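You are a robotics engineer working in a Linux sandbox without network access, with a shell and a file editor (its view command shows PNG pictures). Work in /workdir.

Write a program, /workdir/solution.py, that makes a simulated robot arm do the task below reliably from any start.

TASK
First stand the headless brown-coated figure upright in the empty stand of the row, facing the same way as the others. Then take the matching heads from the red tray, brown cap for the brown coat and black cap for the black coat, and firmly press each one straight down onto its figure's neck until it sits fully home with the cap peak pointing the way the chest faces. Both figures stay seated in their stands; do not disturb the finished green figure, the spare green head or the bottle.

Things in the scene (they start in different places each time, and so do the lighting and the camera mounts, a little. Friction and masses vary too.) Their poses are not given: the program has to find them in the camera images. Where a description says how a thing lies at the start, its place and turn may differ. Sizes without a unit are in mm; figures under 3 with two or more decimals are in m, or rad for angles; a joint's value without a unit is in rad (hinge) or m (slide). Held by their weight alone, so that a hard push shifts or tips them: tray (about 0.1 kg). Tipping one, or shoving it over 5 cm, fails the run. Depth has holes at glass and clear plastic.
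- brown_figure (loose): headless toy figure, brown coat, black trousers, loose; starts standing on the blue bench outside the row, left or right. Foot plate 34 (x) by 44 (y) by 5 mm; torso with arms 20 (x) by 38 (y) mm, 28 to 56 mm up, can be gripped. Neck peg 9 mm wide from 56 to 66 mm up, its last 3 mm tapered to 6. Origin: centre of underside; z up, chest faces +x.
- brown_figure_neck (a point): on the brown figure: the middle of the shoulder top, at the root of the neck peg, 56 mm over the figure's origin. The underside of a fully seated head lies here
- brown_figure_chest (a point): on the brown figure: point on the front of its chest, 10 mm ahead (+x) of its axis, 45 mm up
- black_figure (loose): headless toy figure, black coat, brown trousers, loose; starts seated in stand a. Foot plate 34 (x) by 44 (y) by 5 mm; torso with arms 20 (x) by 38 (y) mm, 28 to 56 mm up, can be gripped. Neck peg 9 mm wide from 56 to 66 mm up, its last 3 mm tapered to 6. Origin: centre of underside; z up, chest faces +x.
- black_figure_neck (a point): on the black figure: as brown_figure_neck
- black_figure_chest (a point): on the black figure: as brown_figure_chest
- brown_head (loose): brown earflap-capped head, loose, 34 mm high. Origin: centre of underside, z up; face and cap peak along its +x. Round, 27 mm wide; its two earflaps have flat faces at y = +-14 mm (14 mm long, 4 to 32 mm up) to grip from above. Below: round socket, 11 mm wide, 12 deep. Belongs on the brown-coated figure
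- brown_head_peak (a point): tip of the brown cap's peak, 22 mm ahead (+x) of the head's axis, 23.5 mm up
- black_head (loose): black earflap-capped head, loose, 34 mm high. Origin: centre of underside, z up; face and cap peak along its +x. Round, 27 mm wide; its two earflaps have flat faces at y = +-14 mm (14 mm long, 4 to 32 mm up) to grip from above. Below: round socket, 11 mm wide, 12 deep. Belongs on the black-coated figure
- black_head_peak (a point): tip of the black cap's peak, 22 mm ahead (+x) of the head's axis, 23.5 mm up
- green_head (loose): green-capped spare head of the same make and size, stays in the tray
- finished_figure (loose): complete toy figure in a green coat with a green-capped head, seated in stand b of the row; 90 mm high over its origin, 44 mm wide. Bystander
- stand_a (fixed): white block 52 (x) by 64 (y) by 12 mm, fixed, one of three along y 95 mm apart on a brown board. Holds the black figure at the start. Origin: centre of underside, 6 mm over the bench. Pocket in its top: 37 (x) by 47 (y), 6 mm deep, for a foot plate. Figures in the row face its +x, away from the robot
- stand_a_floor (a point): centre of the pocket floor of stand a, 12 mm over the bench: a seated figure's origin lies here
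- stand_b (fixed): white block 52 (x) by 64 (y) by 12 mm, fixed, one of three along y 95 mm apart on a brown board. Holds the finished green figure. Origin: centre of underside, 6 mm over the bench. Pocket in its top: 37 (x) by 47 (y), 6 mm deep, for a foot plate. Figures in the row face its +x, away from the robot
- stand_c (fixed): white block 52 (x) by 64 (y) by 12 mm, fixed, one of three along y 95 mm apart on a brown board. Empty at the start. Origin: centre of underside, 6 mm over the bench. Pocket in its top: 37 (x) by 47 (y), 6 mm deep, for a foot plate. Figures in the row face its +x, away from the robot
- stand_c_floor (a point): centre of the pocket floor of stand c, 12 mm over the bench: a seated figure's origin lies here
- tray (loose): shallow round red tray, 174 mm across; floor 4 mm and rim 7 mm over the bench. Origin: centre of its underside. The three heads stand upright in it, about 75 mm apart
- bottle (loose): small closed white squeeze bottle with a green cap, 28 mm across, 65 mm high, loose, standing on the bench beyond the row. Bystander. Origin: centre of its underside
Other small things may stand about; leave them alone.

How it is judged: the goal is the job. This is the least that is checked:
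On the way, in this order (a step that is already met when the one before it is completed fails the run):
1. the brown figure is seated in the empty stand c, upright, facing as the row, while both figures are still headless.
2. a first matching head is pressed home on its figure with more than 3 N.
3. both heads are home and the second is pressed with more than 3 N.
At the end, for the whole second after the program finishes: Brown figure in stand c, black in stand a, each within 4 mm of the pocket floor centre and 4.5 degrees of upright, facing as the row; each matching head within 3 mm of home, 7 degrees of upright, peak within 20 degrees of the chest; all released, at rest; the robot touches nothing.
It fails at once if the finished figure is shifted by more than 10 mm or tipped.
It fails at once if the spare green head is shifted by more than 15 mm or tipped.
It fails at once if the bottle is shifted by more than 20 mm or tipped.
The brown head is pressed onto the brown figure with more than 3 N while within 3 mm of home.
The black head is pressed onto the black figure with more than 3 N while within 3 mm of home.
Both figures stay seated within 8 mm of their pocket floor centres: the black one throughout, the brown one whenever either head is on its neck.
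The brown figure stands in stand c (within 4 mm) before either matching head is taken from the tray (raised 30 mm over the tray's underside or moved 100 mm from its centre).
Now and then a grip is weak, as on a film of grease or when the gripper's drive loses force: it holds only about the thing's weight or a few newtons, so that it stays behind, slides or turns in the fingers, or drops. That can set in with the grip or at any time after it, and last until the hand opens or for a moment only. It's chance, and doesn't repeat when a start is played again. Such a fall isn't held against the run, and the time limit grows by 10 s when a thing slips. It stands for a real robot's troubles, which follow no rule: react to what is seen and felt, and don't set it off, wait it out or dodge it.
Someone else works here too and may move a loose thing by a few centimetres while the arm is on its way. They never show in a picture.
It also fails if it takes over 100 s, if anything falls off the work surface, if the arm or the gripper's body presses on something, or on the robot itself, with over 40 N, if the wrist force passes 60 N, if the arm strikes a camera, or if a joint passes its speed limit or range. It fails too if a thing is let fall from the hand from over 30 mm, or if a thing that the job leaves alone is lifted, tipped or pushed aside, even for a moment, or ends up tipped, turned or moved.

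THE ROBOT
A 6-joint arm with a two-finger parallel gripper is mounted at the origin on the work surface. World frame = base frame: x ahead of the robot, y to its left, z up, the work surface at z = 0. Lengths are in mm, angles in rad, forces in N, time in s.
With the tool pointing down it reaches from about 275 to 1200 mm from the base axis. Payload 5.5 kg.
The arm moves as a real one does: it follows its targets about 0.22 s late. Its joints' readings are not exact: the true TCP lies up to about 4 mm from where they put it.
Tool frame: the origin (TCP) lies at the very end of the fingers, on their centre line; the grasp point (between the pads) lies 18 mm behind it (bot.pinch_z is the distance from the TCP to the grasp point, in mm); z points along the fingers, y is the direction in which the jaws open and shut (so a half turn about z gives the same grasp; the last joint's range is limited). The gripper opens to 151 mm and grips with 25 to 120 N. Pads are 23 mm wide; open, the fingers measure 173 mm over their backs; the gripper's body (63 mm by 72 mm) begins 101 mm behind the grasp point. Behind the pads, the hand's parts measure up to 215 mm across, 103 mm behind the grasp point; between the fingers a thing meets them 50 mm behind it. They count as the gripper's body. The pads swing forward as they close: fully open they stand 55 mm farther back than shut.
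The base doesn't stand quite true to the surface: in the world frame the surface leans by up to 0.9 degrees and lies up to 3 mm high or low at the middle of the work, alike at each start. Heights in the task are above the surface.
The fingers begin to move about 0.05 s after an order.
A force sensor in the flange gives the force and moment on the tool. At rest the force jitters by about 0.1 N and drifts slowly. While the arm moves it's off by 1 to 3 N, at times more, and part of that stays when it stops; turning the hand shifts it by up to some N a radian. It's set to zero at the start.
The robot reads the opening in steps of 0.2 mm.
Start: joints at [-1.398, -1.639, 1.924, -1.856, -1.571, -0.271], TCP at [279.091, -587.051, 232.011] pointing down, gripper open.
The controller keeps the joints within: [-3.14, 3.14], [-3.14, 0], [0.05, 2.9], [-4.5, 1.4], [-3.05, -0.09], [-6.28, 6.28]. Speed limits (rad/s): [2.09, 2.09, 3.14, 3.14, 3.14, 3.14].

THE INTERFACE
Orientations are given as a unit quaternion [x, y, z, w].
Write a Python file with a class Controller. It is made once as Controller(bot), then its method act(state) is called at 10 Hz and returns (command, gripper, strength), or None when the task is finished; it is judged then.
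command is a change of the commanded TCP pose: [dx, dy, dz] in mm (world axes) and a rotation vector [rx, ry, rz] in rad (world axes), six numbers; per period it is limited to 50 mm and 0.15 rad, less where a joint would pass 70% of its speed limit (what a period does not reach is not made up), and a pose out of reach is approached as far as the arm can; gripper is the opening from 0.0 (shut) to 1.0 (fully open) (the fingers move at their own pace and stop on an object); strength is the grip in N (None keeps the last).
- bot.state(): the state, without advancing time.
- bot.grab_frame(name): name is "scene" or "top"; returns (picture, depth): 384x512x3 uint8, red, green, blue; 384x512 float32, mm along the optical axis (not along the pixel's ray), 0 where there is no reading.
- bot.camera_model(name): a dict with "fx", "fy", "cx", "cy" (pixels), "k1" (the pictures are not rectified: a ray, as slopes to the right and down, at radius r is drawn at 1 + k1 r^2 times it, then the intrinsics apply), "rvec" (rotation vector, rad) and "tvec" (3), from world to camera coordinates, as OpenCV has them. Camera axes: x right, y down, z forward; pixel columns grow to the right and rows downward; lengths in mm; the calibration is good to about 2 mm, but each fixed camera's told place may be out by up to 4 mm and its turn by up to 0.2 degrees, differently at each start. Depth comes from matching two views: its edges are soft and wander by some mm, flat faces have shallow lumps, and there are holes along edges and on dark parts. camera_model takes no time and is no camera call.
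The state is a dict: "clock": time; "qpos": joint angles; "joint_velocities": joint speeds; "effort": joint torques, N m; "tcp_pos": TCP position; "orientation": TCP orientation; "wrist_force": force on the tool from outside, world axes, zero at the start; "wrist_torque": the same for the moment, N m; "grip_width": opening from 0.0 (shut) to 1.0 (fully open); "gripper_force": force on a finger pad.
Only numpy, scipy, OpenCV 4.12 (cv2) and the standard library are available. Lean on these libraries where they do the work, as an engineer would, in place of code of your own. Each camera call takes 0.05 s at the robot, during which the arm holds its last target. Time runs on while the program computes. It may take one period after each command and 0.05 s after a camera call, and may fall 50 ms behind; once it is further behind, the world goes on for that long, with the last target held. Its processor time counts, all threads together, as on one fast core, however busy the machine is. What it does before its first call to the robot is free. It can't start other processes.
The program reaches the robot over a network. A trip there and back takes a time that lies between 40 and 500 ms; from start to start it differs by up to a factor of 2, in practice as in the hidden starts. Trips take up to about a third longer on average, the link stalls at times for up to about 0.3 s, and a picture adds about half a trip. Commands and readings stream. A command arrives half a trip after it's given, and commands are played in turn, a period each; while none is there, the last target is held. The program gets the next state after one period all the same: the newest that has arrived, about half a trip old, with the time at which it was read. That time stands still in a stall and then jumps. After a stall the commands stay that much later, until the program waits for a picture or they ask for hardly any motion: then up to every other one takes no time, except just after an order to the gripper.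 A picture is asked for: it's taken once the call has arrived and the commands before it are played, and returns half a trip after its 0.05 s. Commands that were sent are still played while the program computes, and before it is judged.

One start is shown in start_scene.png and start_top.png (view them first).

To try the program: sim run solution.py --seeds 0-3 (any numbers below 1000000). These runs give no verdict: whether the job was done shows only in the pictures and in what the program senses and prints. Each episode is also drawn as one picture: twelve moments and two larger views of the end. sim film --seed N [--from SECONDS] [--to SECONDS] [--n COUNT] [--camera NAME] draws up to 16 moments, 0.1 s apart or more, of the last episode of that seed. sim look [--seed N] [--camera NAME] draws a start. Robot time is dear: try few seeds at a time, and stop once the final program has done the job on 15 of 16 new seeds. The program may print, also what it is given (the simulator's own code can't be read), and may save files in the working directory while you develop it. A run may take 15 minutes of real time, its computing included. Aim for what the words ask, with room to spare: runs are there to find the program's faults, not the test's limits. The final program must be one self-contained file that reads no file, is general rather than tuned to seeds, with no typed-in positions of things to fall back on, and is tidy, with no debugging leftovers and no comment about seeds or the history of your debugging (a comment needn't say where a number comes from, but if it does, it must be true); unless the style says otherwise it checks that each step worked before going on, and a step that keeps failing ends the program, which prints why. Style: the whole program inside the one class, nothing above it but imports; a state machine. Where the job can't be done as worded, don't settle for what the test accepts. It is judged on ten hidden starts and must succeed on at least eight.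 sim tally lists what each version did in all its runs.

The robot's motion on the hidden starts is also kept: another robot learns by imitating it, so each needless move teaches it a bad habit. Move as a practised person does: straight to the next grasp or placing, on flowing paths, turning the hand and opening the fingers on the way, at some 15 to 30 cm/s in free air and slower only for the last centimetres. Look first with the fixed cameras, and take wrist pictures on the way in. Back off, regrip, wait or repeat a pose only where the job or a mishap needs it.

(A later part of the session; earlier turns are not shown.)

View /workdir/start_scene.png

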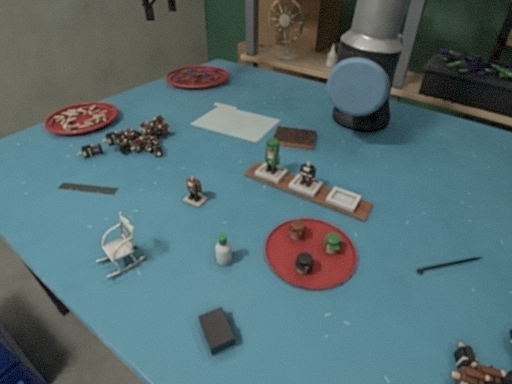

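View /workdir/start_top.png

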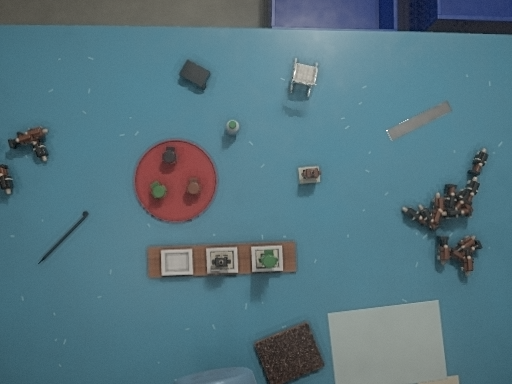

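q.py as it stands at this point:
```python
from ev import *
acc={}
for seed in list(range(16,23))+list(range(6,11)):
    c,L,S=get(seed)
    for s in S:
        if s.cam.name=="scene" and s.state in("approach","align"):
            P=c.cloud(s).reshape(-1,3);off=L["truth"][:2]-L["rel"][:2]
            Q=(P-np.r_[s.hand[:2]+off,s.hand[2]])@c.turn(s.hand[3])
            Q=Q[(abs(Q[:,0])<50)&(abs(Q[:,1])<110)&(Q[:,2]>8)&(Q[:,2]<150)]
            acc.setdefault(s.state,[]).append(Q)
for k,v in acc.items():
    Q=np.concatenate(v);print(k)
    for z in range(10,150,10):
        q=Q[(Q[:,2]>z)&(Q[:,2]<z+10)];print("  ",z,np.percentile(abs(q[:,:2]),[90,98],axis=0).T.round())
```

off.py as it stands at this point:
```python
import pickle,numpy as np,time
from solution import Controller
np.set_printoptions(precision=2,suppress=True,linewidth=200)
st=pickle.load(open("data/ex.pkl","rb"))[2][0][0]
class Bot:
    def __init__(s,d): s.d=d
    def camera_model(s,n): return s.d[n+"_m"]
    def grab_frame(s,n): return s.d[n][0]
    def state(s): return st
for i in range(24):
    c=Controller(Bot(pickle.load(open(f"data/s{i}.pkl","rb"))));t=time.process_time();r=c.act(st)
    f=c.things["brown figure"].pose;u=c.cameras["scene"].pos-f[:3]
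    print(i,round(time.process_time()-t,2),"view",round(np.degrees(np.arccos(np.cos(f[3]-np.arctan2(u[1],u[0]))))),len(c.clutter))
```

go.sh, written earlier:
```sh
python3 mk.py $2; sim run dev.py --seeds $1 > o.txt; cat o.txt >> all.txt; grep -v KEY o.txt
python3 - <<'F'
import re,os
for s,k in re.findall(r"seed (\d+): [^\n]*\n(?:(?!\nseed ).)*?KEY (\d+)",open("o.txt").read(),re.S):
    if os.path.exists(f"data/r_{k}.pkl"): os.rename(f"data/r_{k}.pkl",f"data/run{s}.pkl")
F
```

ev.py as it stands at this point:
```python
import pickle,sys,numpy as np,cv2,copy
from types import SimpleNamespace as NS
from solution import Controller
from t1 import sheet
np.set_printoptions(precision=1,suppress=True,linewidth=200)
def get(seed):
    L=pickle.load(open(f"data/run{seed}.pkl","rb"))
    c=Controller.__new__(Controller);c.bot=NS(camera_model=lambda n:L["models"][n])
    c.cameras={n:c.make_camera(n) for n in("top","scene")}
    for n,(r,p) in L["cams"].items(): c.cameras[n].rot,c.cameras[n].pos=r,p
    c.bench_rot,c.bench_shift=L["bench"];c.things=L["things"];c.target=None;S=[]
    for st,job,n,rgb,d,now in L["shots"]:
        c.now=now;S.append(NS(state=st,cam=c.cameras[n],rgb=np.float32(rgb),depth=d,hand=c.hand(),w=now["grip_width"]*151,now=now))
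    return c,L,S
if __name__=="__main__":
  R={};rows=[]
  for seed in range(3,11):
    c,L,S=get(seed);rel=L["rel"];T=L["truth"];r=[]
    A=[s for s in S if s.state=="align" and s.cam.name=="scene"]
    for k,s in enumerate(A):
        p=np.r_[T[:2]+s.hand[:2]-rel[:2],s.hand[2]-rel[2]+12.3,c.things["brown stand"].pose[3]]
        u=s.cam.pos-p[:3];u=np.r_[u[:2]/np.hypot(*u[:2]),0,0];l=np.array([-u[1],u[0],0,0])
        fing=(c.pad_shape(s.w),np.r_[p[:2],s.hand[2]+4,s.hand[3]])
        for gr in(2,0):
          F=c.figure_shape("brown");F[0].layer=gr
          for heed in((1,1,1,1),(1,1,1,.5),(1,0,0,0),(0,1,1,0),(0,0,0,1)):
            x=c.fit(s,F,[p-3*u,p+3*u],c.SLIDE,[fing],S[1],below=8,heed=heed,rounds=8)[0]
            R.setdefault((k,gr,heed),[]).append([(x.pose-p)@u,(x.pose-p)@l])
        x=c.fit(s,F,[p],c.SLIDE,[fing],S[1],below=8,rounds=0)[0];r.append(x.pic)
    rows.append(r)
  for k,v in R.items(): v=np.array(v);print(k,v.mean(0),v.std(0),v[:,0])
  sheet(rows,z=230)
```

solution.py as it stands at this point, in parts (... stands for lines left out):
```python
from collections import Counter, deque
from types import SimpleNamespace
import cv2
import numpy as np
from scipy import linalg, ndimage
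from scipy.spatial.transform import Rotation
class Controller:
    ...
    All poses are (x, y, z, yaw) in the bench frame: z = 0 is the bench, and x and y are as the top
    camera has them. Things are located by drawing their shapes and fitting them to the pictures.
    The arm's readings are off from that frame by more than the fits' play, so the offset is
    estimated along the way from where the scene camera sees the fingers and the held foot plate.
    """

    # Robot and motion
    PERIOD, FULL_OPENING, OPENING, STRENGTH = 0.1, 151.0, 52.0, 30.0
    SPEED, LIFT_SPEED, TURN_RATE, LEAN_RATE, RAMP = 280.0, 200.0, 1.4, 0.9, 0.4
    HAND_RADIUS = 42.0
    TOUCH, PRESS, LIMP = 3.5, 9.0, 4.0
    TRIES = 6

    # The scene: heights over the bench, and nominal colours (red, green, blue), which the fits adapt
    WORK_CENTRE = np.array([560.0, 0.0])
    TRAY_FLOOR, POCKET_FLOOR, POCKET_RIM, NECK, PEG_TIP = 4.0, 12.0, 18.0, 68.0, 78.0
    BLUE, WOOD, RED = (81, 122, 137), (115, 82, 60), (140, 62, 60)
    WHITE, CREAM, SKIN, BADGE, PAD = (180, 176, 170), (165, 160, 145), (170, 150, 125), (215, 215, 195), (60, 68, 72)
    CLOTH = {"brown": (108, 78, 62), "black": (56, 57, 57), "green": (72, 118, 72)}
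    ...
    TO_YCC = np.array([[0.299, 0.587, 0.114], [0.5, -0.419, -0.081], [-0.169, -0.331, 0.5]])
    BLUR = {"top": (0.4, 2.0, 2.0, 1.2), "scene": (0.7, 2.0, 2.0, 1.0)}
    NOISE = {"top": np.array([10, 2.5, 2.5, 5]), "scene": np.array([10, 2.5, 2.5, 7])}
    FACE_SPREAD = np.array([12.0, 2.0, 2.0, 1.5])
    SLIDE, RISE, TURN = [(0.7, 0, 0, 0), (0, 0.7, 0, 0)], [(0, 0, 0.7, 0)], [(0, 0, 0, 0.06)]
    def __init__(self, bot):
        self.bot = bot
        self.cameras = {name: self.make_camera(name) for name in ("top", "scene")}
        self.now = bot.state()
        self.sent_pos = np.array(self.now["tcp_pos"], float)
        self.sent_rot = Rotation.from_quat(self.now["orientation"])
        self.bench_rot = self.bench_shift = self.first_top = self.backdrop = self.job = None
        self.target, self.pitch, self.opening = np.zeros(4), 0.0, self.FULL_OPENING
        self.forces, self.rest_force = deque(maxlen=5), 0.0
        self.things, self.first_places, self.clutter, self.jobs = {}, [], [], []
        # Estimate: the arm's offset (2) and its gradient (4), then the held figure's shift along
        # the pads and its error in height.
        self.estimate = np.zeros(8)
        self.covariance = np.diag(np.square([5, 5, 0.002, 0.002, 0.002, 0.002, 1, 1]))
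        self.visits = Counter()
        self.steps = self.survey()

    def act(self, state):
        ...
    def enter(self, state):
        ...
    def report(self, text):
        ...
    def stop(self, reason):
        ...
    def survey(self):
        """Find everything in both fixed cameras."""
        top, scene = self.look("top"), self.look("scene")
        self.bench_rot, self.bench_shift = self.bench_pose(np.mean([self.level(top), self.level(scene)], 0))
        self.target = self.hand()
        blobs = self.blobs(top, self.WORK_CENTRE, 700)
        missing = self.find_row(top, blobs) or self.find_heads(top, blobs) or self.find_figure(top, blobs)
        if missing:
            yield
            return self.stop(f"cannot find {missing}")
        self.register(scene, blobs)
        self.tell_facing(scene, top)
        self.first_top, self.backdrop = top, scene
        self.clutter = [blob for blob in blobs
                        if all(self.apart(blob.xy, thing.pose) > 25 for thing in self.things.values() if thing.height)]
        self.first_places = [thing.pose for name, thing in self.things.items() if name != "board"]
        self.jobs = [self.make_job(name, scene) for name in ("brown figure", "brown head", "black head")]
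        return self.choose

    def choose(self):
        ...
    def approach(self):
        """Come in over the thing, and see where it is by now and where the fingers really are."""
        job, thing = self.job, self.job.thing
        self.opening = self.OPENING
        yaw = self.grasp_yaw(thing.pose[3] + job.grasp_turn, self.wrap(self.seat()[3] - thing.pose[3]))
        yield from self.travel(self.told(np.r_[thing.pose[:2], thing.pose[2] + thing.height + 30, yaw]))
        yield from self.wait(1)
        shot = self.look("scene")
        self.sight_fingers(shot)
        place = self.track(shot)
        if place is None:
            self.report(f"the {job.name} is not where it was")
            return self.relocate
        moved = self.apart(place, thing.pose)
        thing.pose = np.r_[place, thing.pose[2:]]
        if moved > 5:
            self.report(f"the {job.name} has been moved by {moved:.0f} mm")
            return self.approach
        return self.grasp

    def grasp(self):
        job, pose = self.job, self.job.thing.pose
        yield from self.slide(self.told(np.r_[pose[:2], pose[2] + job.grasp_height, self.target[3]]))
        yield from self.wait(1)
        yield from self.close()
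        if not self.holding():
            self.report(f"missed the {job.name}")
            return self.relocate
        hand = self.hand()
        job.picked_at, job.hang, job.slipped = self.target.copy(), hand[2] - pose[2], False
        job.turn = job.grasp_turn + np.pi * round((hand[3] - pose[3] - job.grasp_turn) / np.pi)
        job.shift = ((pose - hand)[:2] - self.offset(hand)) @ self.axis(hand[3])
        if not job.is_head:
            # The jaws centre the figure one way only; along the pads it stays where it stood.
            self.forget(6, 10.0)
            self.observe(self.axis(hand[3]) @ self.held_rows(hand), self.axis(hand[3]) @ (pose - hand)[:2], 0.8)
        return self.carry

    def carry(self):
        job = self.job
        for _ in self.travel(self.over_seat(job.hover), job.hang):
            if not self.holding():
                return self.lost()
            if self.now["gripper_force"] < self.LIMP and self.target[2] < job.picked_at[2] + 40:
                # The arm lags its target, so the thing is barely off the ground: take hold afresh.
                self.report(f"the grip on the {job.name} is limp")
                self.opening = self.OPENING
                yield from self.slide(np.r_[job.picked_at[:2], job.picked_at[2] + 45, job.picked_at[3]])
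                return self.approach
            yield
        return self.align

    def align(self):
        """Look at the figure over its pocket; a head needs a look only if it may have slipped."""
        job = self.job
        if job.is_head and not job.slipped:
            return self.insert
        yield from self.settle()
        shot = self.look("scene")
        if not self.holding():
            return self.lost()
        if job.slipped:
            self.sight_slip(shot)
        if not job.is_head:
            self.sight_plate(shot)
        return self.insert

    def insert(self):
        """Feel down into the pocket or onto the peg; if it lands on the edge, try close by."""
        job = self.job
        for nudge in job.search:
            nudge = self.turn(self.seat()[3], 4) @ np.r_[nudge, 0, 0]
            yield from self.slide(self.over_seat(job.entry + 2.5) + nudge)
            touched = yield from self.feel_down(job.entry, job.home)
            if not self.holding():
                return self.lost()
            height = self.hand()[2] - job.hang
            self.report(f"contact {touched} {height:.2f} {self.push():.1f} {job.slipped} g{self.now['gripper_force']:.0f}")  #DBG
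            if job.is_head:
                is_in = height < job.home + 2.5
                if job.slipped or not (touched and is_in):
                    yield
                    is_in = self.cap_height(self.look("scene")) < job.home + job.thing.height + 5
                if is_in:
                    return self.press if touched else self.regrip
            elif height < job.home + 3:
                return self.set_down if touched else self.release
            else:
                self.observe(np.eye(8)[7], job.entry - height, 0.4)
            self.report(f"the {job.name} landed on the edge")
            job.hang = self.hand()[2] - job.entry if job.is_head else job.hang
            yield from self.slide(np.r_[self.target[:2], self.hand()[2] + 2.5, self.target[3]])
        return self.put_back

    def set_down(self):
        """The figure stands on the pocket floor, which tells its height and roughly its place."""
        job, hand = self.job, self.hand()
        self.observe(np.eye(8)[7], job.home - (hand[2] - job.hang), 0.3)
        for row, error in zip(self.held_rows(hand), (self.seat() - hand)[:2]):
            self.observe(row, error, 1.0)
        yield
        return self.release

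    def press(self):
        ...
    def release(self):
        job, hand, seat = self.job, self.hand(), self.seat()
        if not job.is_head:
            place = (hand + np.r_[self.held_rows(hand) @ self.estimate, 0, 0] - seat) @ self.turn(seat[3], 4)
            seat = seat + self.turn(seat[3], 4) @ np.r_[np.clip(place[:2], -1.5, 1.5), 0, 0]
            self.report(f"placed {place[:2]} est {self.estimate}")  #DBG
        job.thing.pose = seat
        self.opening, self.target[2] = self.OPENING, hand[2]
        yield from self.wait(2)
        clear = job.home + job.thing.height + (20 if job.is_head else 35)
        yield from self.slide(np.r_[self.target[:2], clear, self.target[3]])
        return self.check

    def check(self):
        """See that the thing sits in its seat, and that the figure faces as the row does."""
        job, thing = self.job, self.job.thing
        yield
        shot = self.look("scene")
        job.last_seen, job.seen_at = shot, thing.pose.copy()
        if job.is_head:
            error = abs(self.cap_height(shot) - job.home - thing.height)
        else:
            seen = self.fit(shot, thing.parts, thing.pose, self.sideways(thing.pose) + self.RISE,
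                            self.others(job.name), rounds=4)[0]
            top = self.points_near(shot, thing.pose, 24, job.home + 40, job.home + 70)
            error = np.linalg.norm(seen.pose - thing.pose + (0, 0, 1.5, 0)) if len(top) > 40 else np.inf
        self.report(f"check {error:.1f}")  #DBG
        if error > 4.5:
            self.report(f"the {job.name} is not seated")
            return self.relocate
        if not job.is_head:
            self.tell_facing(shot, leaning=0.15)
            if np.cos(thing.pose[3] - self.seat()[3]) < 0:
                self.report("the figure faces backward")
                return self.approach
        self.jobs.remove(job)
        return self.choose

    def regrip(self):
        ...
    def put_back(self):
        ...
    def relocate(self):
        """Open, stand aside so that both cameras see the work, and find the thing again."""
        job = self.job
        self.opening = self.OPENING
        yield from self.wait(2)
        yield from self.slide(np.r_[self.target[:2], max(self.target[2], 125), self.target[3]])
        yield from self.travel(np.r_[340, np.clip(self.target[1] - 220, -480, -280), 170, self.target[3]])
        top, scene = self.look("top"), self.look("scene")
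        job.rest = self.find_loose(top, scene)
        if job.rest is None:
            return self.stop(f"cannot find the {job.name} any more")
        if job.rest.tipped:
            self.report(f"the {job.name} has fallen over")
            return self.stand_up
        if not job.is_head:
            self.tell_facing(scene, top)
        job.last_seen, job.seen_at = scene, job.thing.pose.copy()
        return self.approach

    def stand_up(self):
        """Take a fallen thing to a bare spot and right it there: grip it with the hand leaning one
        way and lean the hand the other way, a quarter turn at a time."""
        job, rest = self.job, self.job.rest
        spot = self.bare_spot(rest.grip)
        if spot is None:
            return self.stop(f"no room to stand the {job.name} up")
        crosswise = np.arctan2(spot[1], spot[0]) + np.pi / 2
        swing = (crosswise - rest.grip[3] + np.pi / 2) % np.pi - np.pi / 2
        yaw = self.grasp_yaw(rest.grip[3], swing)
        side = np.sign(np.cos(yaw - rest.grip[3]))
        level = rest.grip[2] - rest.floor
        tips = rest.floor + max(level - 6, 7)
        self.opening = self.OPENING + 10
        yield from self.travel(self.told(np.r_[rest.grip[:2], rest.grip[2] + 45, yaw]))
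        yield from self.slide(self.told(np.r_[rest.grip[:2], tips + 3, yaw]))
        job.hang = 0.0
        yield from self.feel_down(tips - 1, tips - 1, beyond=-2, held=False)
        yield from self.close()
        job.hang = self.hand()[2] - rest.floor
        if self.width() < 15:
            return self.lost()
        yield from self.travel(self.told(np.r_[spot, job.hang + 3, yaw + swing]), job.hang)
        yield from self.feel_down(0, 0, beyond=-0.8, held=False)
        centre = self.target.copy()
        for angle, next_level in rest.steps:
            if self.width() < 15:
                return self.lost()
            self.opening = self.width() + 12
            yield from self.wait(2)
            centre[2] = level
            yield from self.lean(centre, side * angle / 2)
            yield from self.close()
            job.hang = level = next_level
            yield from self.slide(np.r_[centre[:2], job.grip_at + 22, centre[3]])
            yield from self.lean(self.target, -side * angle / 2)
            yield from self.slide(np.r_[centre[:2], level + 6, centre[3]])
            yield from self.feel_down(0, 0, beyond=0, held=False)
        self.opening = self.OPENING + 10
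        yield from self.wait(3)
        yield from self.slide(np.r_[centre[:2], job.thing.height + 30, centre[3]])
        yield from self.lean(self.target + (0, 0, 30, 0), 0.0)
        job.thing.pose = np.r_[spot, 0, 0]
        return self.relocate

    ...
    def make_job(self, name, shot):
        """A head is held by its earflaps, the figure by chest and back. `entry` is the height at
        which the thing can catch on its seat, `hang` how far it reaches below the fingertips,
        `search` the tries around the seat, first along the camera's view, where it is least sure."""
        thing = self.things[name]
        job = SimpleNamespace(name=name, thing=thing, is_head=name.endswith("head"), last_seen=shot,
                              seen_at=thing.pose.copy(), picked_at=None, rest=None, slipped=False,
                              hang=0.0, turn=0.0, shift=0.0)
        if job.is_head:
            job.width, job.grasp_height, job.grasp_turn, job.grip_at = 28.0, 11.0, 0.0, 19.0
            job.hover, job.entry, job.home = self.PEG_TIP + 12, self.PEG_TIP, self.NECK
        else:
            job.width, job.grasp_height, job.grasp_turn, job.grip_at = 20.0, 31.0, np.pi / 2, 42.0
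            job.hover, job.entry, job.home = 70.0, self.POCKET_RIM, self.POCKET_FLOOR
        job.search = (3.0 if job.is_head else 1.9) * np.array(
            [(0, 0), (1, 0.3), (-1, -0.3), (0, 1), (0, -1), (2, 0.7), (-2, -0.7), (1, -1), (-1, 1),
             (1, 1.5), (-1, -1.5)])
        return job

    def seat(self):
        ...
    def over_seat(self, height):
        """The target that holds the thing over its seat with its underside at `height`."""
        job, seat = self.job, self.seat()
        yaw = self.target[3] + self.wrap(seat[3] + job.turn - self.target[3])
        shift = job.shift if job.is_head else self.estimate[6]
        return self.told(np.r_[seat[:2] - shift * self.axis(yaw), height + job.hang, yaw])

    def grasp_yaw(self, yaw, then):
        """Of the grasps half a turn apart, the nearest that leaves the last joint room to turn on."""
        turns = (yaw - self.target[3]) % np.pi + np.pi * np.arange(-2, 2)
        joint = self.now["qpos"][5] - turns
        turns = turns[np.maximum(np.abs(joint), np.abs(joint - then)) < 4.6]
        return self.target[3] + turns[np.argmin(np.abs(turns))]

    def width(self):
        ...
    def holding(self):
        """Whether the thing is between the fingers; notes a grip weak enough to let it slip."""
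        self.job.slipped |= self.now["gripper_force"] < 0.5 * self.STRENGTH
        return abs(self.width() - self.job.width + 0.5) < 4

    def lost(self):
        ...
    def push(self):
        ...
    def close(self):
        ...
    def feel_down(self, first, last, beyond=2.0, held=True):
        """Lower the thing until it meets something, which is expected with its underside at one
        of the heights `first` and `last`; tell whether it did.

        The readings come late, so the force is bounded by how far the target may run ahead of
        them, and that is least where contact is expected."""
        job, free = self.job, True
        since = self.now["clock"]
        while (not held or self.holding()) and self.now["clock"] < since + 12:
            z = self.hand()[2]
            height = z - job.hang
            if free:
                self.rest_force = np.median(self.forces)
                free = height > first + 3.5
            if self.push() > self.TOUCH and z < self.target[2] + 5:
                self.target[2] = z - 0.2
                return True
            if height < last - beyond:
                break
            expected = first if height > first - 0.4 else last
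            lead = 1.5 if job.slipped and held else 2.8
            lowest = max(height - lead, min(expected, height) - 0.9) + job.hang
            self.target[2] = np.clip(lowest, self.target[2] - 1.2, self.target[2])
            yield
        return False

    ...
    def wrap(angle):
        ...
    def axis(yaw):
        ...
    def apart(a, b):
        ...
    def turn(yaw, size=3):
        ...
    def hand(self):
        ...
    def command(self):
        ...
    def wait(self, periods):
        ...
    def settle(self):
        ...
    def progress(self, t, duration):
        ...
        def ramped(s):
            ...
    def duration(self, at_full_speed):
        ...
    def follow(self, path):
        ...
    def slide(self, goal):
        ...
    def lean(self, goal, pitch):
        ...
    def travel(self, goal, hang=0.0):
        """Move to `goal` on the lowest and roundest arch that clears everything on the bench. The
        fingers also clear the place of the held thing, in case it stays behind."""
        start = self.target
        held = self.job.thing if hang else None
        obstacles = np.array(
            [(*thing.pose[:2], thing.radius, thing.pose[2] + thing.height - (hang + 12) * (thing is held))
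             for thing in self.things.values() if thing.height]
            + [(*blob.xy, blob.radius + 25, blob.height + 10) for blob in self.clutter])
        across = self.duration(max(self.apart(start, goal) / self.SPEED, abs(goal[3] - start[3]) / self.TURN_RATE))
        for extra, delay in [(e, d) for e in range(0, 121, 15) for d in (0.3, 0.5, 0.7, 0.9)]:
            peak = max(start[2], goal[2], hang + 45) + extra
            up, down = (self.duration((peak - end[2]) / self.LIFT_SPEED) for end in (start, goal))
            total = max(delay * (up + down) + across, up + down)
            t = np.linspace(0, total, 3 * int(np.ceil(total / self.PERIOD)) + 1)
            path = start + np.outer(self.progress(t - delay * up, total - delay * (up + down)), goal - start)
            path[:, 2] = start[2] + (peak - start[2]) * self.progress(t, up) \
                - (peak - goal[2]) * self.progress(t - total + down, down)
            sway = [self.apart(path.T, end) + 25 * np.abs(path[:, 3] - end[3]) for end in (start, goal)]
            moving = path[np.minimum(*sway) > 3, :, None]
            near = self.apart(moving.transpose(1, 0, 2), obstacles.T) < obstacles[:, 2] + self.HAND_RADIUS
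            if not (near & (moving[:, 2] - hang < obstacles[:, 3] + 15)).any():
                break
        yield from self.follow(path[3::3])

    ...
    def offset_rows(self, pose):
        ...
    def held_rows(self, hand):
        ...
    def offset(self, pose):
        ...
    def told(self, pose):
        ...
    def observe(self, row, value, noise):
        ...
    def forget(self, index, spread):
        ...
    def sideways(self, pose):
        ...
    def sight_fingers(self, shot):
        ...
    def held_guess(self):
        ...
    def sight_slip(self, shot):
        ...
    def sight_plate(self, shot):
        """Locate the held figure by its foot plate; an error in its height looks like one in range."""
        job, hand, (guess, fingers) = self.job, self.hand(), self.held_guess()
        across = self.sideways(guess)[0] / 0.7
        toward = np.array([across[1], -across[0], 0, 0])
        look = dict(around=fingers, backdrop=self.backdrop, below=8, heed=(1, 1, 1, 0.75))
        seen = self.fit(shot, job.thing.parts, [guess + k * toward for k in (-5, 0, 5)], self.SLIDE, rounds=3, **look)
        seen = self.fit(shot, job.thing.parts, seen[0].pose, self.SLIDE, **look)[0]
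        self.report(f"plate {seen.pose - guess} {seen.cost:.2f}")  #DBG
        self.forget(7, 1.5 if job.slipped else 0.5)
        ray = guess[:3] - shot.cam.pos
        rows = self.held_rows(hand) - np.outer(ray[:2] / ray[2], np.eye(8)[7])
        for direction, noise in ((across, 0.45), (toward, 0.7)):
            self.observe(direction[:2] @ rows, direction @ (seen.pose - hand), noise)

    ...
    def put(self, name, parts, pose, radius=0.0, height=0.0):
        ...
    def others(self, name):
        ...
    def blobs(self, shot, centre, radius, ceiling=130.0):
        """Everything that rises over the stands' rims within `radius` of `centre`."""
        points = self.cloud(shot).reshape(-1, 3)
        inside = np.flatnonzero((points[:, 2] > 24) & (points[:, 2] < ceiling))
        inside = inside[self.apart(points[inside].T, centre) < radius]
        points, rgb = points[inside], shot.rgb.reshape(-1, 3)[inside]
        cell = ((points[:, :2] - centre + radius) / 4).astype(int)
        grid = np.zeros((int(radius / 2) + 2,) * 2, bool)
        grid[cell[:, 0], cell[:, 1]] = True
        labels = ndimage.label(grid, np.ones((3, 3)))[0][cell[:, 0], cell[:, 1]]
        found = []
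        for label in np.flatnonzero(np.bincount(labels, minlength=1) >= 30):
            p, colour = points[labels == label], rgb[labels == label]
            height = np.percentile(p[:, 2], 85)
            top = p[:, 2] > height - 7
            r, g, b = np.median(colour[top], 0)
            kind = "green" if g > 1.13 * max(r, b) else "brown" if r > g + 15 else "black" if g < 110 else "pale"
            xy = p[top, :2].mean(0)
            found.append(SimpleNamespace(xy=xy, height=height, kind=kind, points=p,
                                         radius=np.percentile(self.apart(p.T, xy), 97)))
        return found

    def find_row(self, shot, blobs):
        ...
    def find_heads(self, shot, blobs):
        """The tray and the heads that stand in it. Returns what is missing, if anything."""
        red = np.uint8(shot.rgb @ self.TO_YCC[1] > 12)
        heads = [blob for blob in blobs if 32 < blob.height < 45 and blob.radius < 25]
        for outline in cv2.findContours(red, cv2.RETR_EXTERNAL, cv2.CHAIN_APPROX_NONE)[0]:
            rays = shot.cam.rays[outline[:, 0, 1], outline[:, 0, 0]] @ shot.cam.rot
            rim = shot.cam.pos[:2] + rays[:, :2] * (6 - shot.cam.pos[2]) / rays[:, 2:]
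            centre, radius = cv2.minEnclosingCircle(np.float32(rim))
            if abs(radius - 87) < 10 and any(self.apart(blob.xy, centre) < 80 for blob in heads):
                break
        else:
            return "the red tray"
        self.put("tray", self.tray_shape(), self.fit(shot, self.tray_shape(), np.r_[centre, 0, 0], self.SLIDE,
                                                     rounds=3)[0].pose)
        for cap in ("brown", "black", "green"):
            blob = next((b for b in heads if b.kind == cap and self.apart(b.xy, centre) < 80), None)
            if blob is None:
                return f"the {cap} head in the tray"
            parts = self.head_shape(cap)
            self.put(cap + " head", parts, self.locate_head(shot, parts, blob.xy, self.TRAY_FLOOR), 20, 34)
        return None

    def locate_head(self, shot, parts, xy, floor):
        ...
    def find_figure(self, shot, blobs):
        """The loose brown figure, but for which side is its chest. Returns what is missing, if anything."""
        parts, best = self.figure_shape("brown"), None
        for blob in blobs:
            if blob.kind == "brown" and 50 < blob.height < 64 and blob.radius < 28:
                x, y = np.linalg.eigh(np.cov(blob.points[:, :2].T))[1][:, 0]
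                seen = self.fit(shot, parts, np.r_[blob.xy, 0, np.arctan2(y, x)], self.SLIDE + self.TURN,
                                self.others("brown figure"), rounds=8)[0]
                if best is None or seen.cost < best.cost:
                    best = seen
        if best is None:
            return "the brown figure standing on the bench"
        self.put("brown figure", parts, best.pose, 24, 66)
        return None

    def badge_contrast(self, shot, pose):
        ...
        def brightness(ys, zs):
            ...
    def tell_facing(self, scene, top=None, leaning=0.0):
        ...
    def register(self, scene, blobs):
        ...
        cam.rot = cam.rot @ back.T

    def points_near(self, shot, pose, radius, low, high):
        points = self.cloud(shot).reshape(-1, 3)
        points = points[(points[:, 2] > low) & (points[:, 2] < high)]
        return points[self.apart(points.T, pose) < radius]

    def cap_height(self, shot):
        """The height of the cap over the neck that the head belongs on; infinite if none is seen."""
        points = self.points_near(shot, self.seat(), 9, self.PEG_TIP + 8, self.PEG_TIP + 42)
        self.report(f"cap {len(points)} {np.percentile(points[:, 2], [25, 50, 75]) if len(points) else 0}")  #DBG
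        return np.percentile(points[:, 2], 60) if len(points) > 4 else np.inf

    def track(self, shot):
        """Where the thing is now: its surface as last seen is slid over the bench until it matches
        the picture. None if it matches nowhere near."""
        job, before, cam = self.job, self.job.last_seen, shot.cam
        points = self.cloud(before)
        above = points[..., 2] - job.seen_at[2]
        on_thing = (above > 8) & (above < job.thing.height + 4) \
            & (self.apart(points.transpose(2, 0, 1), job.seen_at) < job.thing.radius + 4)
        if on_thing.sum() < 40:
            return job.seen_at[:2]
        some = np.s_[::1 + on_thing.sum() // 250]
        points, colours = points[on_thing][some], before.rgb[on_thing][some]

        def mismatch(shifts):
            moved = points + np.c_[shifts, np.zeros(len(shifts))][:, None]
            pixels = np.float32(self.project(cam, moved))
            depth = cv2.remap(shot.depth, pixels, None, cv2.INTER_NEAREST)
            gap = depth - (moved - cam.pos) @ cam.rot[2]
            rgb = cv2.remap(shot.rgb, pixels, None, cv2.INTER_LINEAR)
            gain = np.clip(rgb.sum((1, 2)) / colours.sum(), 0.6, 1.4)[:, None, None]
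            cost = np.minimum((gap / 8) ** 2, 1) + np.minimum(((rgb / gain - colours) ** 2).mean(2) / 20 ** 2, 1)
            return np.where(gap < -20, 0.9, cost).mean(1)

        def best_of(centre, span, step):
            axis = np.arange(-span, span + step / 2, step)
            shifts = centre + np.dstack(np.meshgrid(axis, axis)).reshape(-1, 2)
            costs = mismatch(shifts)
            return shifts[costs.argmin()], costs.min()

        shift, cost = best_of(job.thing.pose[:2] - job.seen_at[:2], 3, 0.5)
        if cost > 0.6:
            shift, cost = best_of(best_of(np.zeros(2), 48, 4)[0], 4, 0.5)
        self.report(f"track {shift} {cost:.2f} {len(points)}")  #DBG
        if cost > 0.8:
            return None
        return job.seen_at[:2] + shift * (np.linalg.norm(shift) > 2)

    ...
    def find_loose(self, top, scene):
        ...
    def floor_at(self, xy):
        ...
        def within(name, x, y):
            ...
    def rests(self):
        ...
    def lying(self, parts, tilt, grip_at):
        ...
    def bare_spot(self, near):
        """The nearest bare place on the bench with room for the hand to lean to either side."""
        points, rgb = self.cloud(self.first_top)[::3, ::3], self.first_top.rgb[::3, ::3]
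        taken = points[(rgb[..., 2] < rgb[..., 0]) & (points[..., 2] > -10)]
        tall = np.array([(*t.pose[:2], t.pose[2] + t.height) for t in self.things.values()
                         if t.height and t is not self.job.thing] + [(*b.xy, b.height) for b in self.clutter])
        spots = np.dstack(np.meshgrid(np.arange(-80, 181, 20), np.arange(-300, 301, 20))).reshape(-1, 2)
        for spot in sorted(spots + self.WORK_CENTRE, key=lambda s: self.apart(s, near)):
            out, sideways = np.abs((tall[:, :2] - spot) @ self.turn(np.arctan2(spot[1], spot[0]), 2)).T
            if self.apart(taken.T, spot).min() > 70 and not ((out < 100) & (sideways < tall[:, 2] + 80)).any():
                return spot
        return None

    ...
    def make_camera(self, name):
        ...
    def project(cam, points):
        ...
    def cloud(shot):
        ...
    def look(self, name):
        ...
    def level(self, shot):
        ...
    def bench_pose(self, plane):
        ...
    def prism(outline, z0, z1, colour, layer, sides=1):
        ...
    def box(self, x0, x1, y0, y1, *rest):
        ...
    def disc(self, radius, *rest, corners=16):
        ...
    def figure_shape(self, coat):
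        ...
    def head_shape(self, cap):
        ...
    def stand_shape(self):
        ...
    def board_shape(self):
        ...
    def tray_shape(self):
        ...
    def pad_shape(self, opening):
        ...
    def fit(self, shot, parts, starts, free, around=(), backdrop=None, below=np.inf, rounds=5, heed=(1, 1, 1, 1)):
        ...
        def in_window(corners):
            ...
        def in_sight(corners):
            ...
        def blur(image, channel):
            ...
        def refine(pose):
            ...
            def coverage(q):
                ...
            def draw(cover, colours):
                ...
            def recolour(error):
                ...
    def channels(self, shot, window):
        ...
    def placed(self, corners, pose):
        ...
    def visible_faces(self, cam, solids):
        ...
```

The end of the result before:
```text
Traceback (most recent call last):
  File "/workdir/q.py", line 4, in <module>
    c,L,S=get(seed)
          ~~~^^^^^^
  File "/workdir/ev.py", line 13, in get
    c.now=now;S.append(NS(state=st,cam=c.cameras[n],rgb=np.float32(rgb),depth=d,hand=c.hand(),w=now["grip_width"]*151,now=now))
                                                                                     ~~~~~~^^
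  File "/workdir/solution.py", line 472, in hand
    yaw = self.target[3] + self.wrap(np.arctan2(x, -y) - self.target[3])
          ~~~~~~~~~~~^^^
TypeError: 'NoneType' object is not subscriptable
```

```bash
cd /workdir; sed -i 's/c.target=None/c.target=np.zeros(4)/' ev.py; python3 q.py
```

```text
approach
   10 [[13. 24.]
 [39. 51.]]
   20 [[14. 22.]
 [39. 53.]]
   30 [[14. 24.]
 [39. 63.]]
   40 [[15. 27.]
 [44. 64.]]
   50 [[16. 30.]
 [49. 72.]]
   60 [[20. 33.]
 [55. 71.]]
   70 [[22. 28.]
 [56. 61.]]
   80 [[24. 31.]
 [54. 62.]]
   90 [[24. 28.]
 [50. 60.]]
   100 [[24. 32.]
 [47. 53.]]
   110 [[23. 29.]
 [43. 49.]]
   120 [[23. 27.]
 [40. 46.]]
   130 [[23. 25.]
 [36. 41.]]
   140 [[22. 25.]
 [34. 37.]]
align
   10 [[18. 25.]
 [21. 40.]]
   20 [[16. 21.]
 [21. 43.]]
   30 [[15. 24.]
 [24. 52.]]
   40 [[16. 32.]
 [31. 61.]]
   50 [[21. 37.]
 [37. 66.]]
   60 [[23. 36.]
 [40. 62.]]
   70 [[24. 36.]
 [39. 57.]]
   80 [[25. 38.]
 [38. 60.]]
   90 [[24. 35.]
 [37. 56.]]
   100 [[24. 37.]
 [36. 55.]]
   110 [[23. 31.]
 [34. 52.]]
   120 [[23. 28.]
 [33. 43.]]
   130 [[23. 28.]
 [32. 38.]]
   140 [[23. 26.]
 [33. 35.]]
```

```bash
cd /workdir; python3 - <<'E'
exec(open("ed.py").read())
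rep("PERIOD, FULL_OPENING, OPENING, STRENGTH = 0.1, 151.0, 52.0, 30.0","PERIOD, FULL_OPENING, STRENGTH = 0.1, 151.0, 30.0")
rep('''        self.opening = self.OPENING
        yaw = self.grasp_yaw(thing.pose[3] + job.grasp_turn''','''        if not job.is_head:
            job.width, job.grasp_turn = self.figure_grip()
        self.opening = job.width + job.play
        yaw = self.grasp_yaw(thing.pose[3] + job.grasp_turn''')
rep('''                self.opening = self.OPENING
                yield from self.slide(np.r_[job.picked_at[:2]''','''                self.opening = job.width + job.play
                yield from self.slide(np.r_[job.picked_at[:2]''')
rep("self.opening, self.target[2] = self.OPENING, hand[2]","self.opening, self.target[2] = job.width + 16, hand[2]")
rep('''        self.opening = self.OPENING
        yield from self.wait(2)''','''        self.opening = max(self.opening, job.width + 16)
        yield from self.wait(2)''')
rep('''        self.opening = self.OPENING + 10
        yield from self.travel''','''        self.opening = 62.0
        yield from self.travel''')
rep('''        self.opening = self.OPENING + 10
        yield from self.wait(3)''','''        self.opening = 62.0
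        yield from self.wait(3)''')
rep("job.width, job.grasp_height, job.grasp_turn, job.grip_at = 28.0, 11.0, 0.0, 19.0","job.width, job.play, job.grasp_turn, job.grasp_height, job.grip_at = 28.0, 22.0, 0.0, 11.0, 19.0")
rep("job.width, job.grasp_height, job.grasp_turn, job.grip_at = 20.0, 31.0, np.pi / 2, 42.0","job.width, job.play, job.grasp_turn, job.grasp_height, job.grip_at = 20.0, 32.0, np.pi / 2, 31.0, 42.0")
rep('''    def grasp_yaw(self''','''    def figure_grip(self):
        """The figure's width and the hand's turn against it. Chest and back are best, as the jaws
        then centre it in the direction that the scene camera judges worst; but the arms will do
        if something tall is in the way."""
        job, pose, obstacles = self.job, self.job.thing.pose, self.obstacles(self.job.thing)
        rise = obstacles[:, 3] - pose[2] - job.grasp_height
        obstacles, linkage = obstacles[rise > -5], rise[rise > -5] > 35

        def room(grip):
            half = np.where(linkage[:, None], (25, 31), (13, 13)) + (0, (grip[0] + job.play) / 2)
            gaps = np.abs((obstacles[:, :2] - pose[:2]) @ self.turn(pose[3] + grip[1], 2)) - half
            return min(8, *(np.linalg.norm(gaps.clip(0), axis=1) - obstacles[:, 2]))

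        return max([(20.0, np.pi / 2), (38.0, 0.0)], key=room)

    def obstacles(self, besides):
        """Rows of x, y, radius and top for all that stands about."""
        return np.array([(*thing.pose[:2], thing.radius, thing.pose[2] + thing.height)
                         for thing in self.things.values() if thing.height and thing is not besides]
                        + [(*blob.xy, blob.radius, blob.height + 6) for blob in self.clutter])

    def grasp_yaw(self''')
between("        held = self.job.thing if hang","        across = self.duration",'''        obstacles = self.obstacles(self.job.thing if hang else None)
        if hang:
            thing = self.job.thing
            obstacles = np.r_[obstacles, [(*thing.pose[:2], thing.radius, thing.pose[2] + thing.height - hang - 12)]]
''')
rep("HAND_RADIUS = 42.0","HAND_RADIUS = 48.0")
between("        tall = np.array([(*t.pose","        spots = np.dstack","        tall = self.obstacles(self.job.thing)\n")
rep("(sideways < tall[:, 2] + 80)","(sideways < tall[:, 3] + 80)")
rep("job.picked_at, job.hang, job.slipped = self.target.copy(), hand[2] - pose[2], False","job.picked_at, job.slipped = self.target.copy(), False\n        job.hang = hand[2] - pose[2] - 0.4  # closing presses the thing a little into its support")
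between("            if job.is_head:\n                is_in","        return self.put_back",'''            is_in = touched and height < job.entry - (7.5 if job.is_head else 2.0)
            if job.is_head and job.slipped or not is_in and (job.is_head or job.slipped or abs(height - job.entry) > 2):
                yield
                is_in = self.looks_seated(self.look("scene"), in_hand=True)
            if is_in and job.is_head:
                return self.press if touched else self.regrip
            if is_in:
                return self.set_down if touched else self.release
            self.report(f"the {job.name} landed on the edge")
            if job.is_head or abs(height - job.entry) > 2:
                job.hang += height - job.entry
            else:
                self.observe(np.eye(8)[7], job.entry - height, 0.4)
            yield from self.slide(np.r_[self.target[:2], self.hand()[2] + 2.5, self.target[3]])
''')
rep('''        self.observe(np.eye(8)[7], job.home - (hand[2] - job.hang), 0.3)
''','''        error = job.home - (hand[2] - job.hang)
        if abs(error) < 1.5 and not job.slipped:
            self.observe(np.eye(8)[7], error, 0.3)
''')
between("        if job.is_head:\n            error = abs(self.cap","            self.report(f\"the {job.name} is not seated",'''        if not self.looks_seated(shot):
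''')
between("    def cap_height(self","    def track(",'''    def looks_seated(self, shot, in_hand=False):
        """Whether the thing is down in its seat, rather than on the pocket's rim, on the peg's tip
        or elsewhere."""
        job, seat = self.job, self.seat()
        if job.is_head:
            cap = self.points_near(shot, seat, 9, self.PEG_TIP + 8, self.PEG_TIP + 42)[:, 2]
            self.report(f"cap {len(cap)} {np.percentile(cap, [25, 50, 75]) if len(cap) else 0}")  #DBG
            return len(cap) > 4 and abs(np.percentile(cap, 60) - job.home - job.thing.height) < 4.5
        if len(self.points_near(shot, seat, 24, job.home + 40, job.home + 70)) < 40:
            return False
        around = self.others(job.name) + (self.held_guess()[1] if in_hand else [])
        pose = seat if in_hand else job.thing.pose
        seen = self.fit(shot, job.thing.parts, [pose, pose + (0, 0, 6, 0)], self.sideways(pose) + self.RISE, around,
                        below=12 if in_hand else np.inf, rounds=3)[0].pose - pose
        self.report(f"seated? {seen}")  #DBG
        return np.hypot(*seen[:2]) < 4 and -6 < seen[2] < 2.5

''')
rep('''self.job.slipped |= self.now["gripper_force"] < 0.5 * self.STRENGTH''','''self.job.slipped |= not 0.7 < self.now["gripper_force"] / self.STRENGTH < 1.17 + max(self.push(), 0) / 100''')
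rep("notes a grip weak enough to let it slip.","notes when the grip wavers, as it may then slip.")
rep("expected = first if height > first - 0.4 else last","expected = first if height > first - 0.55 else last")
rep("lead = 1.5 if job.slipped and held else 2.8","lead = 1.6 if held and (job.slipped or not job.is_head) else 2.8")
rep('''        for direction, noise in ((across, 0.45), (toward, 0.7)):
            self.observe(direction[:2] @ rows, direction @ (seen.pose - hand), noise)''','''        self.observe(across[:2] @ rows, across @ (seen.pose - hand), 0.45)
        self.observe(toward[:2] @ rows, toward @ (seen.pose - hand) + 0.7, 0.6)  # the fit reads a little far''')
rep('''            if blob.kind == "brown" and 50 < blob.height < 64 and blob.radius < 28:''','''            in_row = any(self.apart(blob.xy, thing.pose) < 25 for thing in self.things.values() if thing.height)
            if 48 < blob.height < 66 and blob.radius < 28 and not in_row:''')
between('        for cap in ("brown", "black", "green"):\n            blob = next','            parts = self.head_shape(cap)','''        heads = sorted((blob for blob in heads if self.apart(blob.xy, centre) < 80), key=lambda blob: blob.redness)
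        if len(heads) != 3:
            return "three heads in the tray"
        for cap, blob in zip(("green", "black", "brown"), heads):
''')
between("            r, g, b = np.median(colour","            xy = p[top","            red, green, _ = np.median(colour[top], 0)\n")
rep("kind=kind, points=p","redness=red - green, points=p")
rep("32 < blob.height < 45 and blob.radius < 25","30 < blob.height < 47 and blob.radius < 27")
rep('''            yield
            return self.stop(f"cannot find {missing}")''','''            self.report(f"cannot find {missing}")
            self.things = {}
            yield
            return self.survey''')
rep('''        top, scene = self.look("top"), self.look("scene")
        self.bench_rot,''','''        self.cameras = {name: self.make_camera(name) for name in ("top", "scene")}
        top, scene = self.look("top"), self.look("scene")
        self.bench_rot,''')
rep('''        self.cameras = {name: self.make_camera(name) for name in ("top", "scene")}
        self.now''','''        self.now''')
rep("self.bench_rot = self.bench_shift = self.first_top","self.cameras = self.bench_rot = self.bench_shift = self.first_top")
save()
E
OMP_NUM_THREADS=1 python3 off.py | grep "view\|cannot" | awk '{printf "%s:%s:%s ",$1,$2,$4}'
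cat > hook2.py <<'E'

Dev=Controller
class Controller(Dev):
    dropped=False
    def carry(s):
        if not s.dropped and s.job.is_head==HEAD:
            s.dropped=True
            for _ in s.travel(s.over_seat(s.job.hover),s.job.hang):
                if s.apart(s.target,s.job.picked_at)>25+s.key%50: s.opening=s.job.width+6
                if s.opening>0 and s.width()>s.job.width+3: return s.lost()
                yield
        return (yield from Base.carry(s))
    def choose(s):
        if s.dropped: s.jobs=[]
        return (yield from Base.choose(s))
E
(cat hook2.py; echo HEAD=False) > hook3.py; echo HEAD=True >> hook2.py
F="obs\|register\|printed\|fingers\|track\|facing\|drawn"
bash go.sh 15-18 hook3.py | grep -v "$F"; bash go.sh 11-12 hook2.py | grep -v "$F"
```

```text
0:0.71:101 1:0.64:168 2:0.68:176 3:0.72:18 4:0.69:7 5:0.65:18 6:0.62:28 7:0.64:1 8:0.61:47 9:0.67:20 10:0.64:2 11:0.61:152 12:0.65:29 13:0.62:83 14:0.64:120 15:0.65:35 16:0.68:59 17:0.65:170 18:0.64:175 19:0.63:141 20:0.65:18 21:0.78:99 22:0.69:29 23:0.68:37 seed 15: ran (46.53 s, 2.62 s of it while the program computed)
  peaks (forces smoothed over 0.04 s; joint_speed as a share of its limit): {'wrist_N': 13.59, 'joint_speed': 0.46}
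      7.6 s: lost the brown figure
     11.2 s: rest [0. 0. 0.] [634.74 130.45   0.     4.26] 3.53 6.22
     11.2 s: rest [  0. -98.   0.] [638.08 127.21   0.     2.62] 1.43 2.18
     11.2 s: rest [-135.85   -0.    118.09] [638.3  126.76   0.     2.62] 1.29 2.06
     11.2 s: rest [-71.49 -71.49  67.84] [637.7  126.88   0.     2.56] 2.86 4.33
     11.2 s: rest [ 71.49 -71.49 -67.84] [637.5  126.65   0.     2.59] 2.86 4.36
     11.2 s: the brown figure has fallen over
     32.1 s: rest [0. 0. 0.] [701.67 183.09   0.     4.96] 0.99 1.67
     32.1 s: rest [  0. -98.   0.] [700.71 183.53   0.     3.53] 2.41 4.02
     32.1 s: rest [-135.85   -0.    118.09] [699.14 183.19   0.     3.54] 2.25 4.09
     32.1 s: rest [-71.49 -71.49  67.84] [698.71 183.93   0.     3.47] 2.74 4.62
     32.1 s: rest [ 71.49 -71.49 -67.84] [697.78 183.59   0.     3.46] 2.74 4.58
     40.0 s: plate [ 2.65 -0.71  0.    0.  ] 1.44
     43.5 s: contact True 12.19 4.3 False g32
     43.6 s: placed [0.44 0.03] est [ 2.41  3.59 -0.   -0.   -0.    0.   -2.23 -0.26]
     45.0 s: seated? [ 0.04 -0.13 -0.98  0.  ]
     45.2 s: done
seed 16: ran (23.27 s, 1.72 s of it while the program computed)
  peaks (forces smoothed over 0.04 s; joint_speed as a share of its limit): {'wrist_N': 14.41, 'joint_speed': 0.38}; upsets: ['brown_figure was moved 20 mm at 3.3 s']
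      4.3 s: the brown figure has been moved by 20 mm
      7.3 s: lost the brown figure
     10.2 s: rest [0. 0. 0.] [526.28 -75.96   0.     1.47] 1.29 1.88
     10.2 s: rest [  0. -98.   0.] [522.47 -76.38   0.     3.23] 3.38 5.29
     10.2 s: rest [-135.85   -0.    118.09] [522.26 -76.29   0.     3.23] 3.27 5.25
     10.2 s: rest [-71.49 -71.49  67.84] [532.31 -81.11   0.     5.7 ] 3.86 6.16
     10.2 s: rest [ 71.49 -71.49 -67.84] [534.   -74.53   0.     0.19] 3.78 5.79
     16.9 s: plate [-3.87 -2.79  0.    0.  ] 2.04
     20.3 s: contact True 12.41 6.6 False g32
     20.4 s: placed [-0.04 -0.75] est [ 0.29 -4.37  0.    0.   -0.    0.    0.83 -0.05]
     21.8 s: seated? [-0.45  0.72  0.35  0.  ]
     21.9 s: done
seed 17: ran (43.71 s, 2.42 s of it while the program computed)
  peaks (forces smoothed over 0.04 s; joint_speed as a share of its limit): {'wrist_N': 15.88, 'joint_speed': 0.46}
      6.5 s: lost the brown figure
      8.8 s: rest [0. 0. 0.] [ 546.   -212.17    0.      4.48] 3.27 5.94
      8.8 s: rest [  0. -98.   0.] [ 548.1  -215.48    0.      2.83] 2.27 3.36
      8.8 s: rest [-135.85   -0.    118.09] [ 549.26 -216.17    0.      2.86] 2.08 3.29
      8.8 s: rest [-71.49 -71.49  67.84] [ 550.   -215.52    0.      2.8 ] 1.26 1.86
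      8.8 s: rest [ 71.49 -71.49 -67.84] [ 549.75 -215.98    0.      2.8 ] 1.27 1.89
      8.8 s: the brown figure has fallen over
     29.0 s: rest [0. 0. 0.] [ 602.67 -194.61    0.      2.82] 0.91 1.37
     29.0 s: rest [  0. -98.   0.] [ 601.78 -194.2     0.      4.35] 2.74 4.48
     29.0 s: rest [-135.85   -0.    118.09] [ 604.17 -190.32    0.      1.36] 2.44 4.38
     29.0 s: rest [-71.49 -71.49  67.84] [ 602.79 -198.94    0.      4.42] 3.40 5.48
     29.0 s: rest [ 71.49 -71.49 -67.84] [ 605.81 -198.59    0.      5.08] 3.28 5.45
     36.9 s: plate [-0.14  1.03  0.    0.  ] 1.97
     40.7 s: contact True 12.14 9.2 False g32
     40.8 s: placed [ 0.36 -0.42] est [-1.04  3.83  0.   -0.   -0.   -0.    0.69 -0.08]
     42.2 s: seated? [-0.06  0.09  0.43  0.  ]
     42.3 s: done
seed 18: ran (52.33 s, 3.29 s of it while the program computed)
  peaks (forces smoothed over 0.04 s; joint_speed as a share of its limit): {'wrist_N': 22.56, 'joint_speed': 0.49}; upsets: ['brown_figure was moved 35 mm at 4.4 s']
      5.1 s: the brown figure has been moved by 35 mm
      8.6 s: lost the brown figure
     12.0 s: rest [0. 0. 0.] [581.69 106.7    0.     1.13] 3.51 4.98
     12.0 s: rest [  0. -98.   0.] [576.01 110.05   0.     5.68] 2.61 3.65
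     12.0 s: rest [-135.85   -0.    118.09] [575.97 109.88   0.     5.69] 2.55 3.62
     12.0 s: rest [-71.49 -71.49  67.84] [575.62 110.47   0.     5.75] 1.83 2.60
     12.0 s: rest [ 71.49 -71.49 -67.84] [575.7  110.63   0.     5.75] 1.82 2.61
     12.0 s: the brown figure has fallen over
     34.3 s: rest [0. 0. 0.] [624.1  178.92   0.     3.41] 0.93 1.83
     34.3 s: rest [  0. -98.   0.] [623.27 181.11   0.     2.06] 2.79 4.99
     34.3 s: rest [-135.85   -0.    118.09] [623.83 174.22   0.     4.63] 2.57 4.77
     34.3 s: rest [-71.49 -71.49  67.84] [628.94 173.96   0.     5.18] 3.35 5.48
     34.3 s: rest [ 71.49 -71.49 -67.84] [628.82 173.98   0.     5.16] 3.31 5.47
     42.9 s: plate [-2.66 -0.93  0.    0.  ] 2.15
     44.9 s: contact True 18.14 9.0 False g32
     44.9 s: the brown figure landed on the edge
     46.2 s: contact True 18.14 7.8 False g33
     46.2 s: the brown figure landed on the edge
     49.3 s: contact True 12.61 8.4 False g33
     49.4 s: placed [-0.84 -0.66] est [ 2.07  1.15  0.    0.   -0.    0.   -0.05 -0.22]
     50.8 s: seated? [-0.1   0.17 -0.47  0.  ]
     50.9 s: done
4 run
seed 11: ran (58.83 s, 2.17 s of it while the program computed)
  peaks (forces smoothed over 0.04 s; joint_speed as a share of its limit): {'wrist_N': 28.39, 'joint_speed': 0.55}
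      6.8 s: the grip on the brown figure is limp
     12.5 s: plate [-3.16 -1.27  0.    0.  ] 2.25
     16.7 s: contact True 11.79 7.3 False g32
     16.8 s: placed [ 0.38 -0.19] est [-2.47 -1.4   0.    0.    0.    0.    0.62  0.18]
     18.4 s: seated? [ 0.26 -0.35 -1.18  0.  ]
     22.4 s: lost the brown head
     25.2 s: rest [0. 0. 0.] [ 545.56 -110.44    4.      5.69] 2.57 3.72
     25.2 s: rest [  0. -90.   0.] [ 549.06 -114.38    4.      5.53] 2.40 3.33
     25.2 s: rest [-42.89 -82.39  42.89] [ 549.01 -115.84    4.     -0.28] 2.50 3.45
     25.2 s: rest [ 42.89 -82.39 -42.89] [ 549.81 -113.28    4.      5.45] 2.29 3.21
     25.2 s: rest [-69.28 -69.28  69.28] [ 548.94 -115.44    4.     -0.36] 2.36 3.24
     25.2 s: rest [ 69.28 -69.28 -69.28] [ 549.37 -113.7     4.      5.45] 2.10 2.84
     25.2 s: rest [-103.24   -0.    147.45] [ 548.68 -113.61    4.      5.49] 2.61 3.62
     25.2 s: rest [  0. 180.   0.] [ 545.55 -110.67    4.      2.56] 2.71 3.77
     25.2 s: the brown head has fallen over
     45.1 s: rest [0. 0. 0.] [564.34 -21.32   0.     3.18] 1.09 2.04
     45.1 s: rest [  0. -90.   0.] [559.45 -22.26   0.     3.26] 1.91 3.26
     45.1 s: rest [-42.89 -82.39  42.89] [559.34 -22.17   0.     3.37] 2.00 3.40
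     45.1 s: rest [ 42.89 -82.39 -42.89] [559.48 -21.46   0.     3.14] 1.99 3.37
     45.1 s: rest [-69.28 -69.28  69.28] [559.18 -21.26   0.     3.33] 1.71 3.24
     45.1 s: rest [ 69.28 -69.28 -69.28] [559.43 -22.51   0.     3.2 ] 1.72 3.12
     45.1 s: rest [-103.24   -0.    147.45] [561.27 -21.81   0.     3.26] 2.02 3.42
     45.1 s: rest [  0. 180.   0.] [564.69 -21.53   0.     0.01] 1.17 2.30
     55.9 s: contact True 67.98 5.2 False g31
     56.0 s: pressed the brown head with 9 N
     57.3 s: cap 16 [ 99.1  100.3  100.51]
     57.4 s: done
seed 12: ran (54.5 s, 2.23 s of it while the program computed)
  peaks (forces smoothed over 0.04 s; joint_speed as a share of its limit): {'wrist_N': 24.59, 'joint_speed': 0.57}
      8.0 s: plate [2.6  0.29 0.   0.  ] 1.27
     11.5 s: contact True 12.49 6.5 False g32
     11.6 s: placed [ 0.17 -0.25] est [ 4.23  1.6  -0.    0.    0.   -0.    2.03 -0.36]
     13.0 s: seated? [ 0.02 -0.05 -0.78  0.  ]
     17.3 s: lost the black head
     20.1 s: rest [0. 0. 0.] [601.86 132.42   4.     4.07] 3.13 5.43
     20.1 s: rest [  0. -90.   0.] [601.38 129.15   4.     4.1 ] 2.55 4.11
     20.1 s: rest [-42.89 -82.39  42.89] [601.98 128.48   4.     4.18] 3.01 4.63
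     20.1 s: rest [ 42.89 -82.39 -42.89] [602.21 128.53   4.     4.03] 2.94 4.89
     20.1 s: rest [-69.28 -69.28  69.28] [599.59 130.17   4.     4.12] 2.06 3.21
     20.1 s: rest [ 69.28 -69.28 -69.28] [600.48 129.5    4.     4.06] 2.25 3.81
     20.1 s: rest [-103.24   -0.    147.45] [602.07 130.     4.     4.13] 2.95 4.96
     20.1 s: rest [  0. 180.   0.] [601.93 132.49   4.     0.98] 3.17 5.47
     20.1 s: the black head has fallen over
     39.8 s: rest [0. 0. 0.] [573.18  -5.21   0.     0.06] 1.52 2.33
     39.8 s: rest [  0. -90.   0.] [577.45  -5.14   0.     0.26] 2.19 3.41
     39.8 s: rest [-42.89 -82.39  42.89] [577.61  -6.21   0.     0.28] 2.24 3.47
     39.8 s: rest [ 42.89 -82.39 -42.89] [577.47  -4.95   0.     0.21] 2.26 3.47
     39.8 s: rest [-69.28 -69.28  69.28] [577.63  -5.78   0.     0.35] 2.12 3.46
     39.8 s: rest [ 69.28 -69.28 -69.28] [577.49  -5.01   0.     0.26] 2.29 3.70
     39.8 s: rest [-103.24   -0.    147.45] [574.2   -6.06   0.     0.27] 2.34 3.41
     39.8 s: rest [  0. 180.   0.] [573.73  -5.15   0.     3.19] 1.62 2.51
     44.4 s: the grip on the black head is limp
     51.6 s: contact True 68.59 9.2 False g31
     51.6 s: pressed the black head with 9 N
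     53.0 s: cap 13 [100.76 101.7  102.11]
     53.1 s: done
2 run
```

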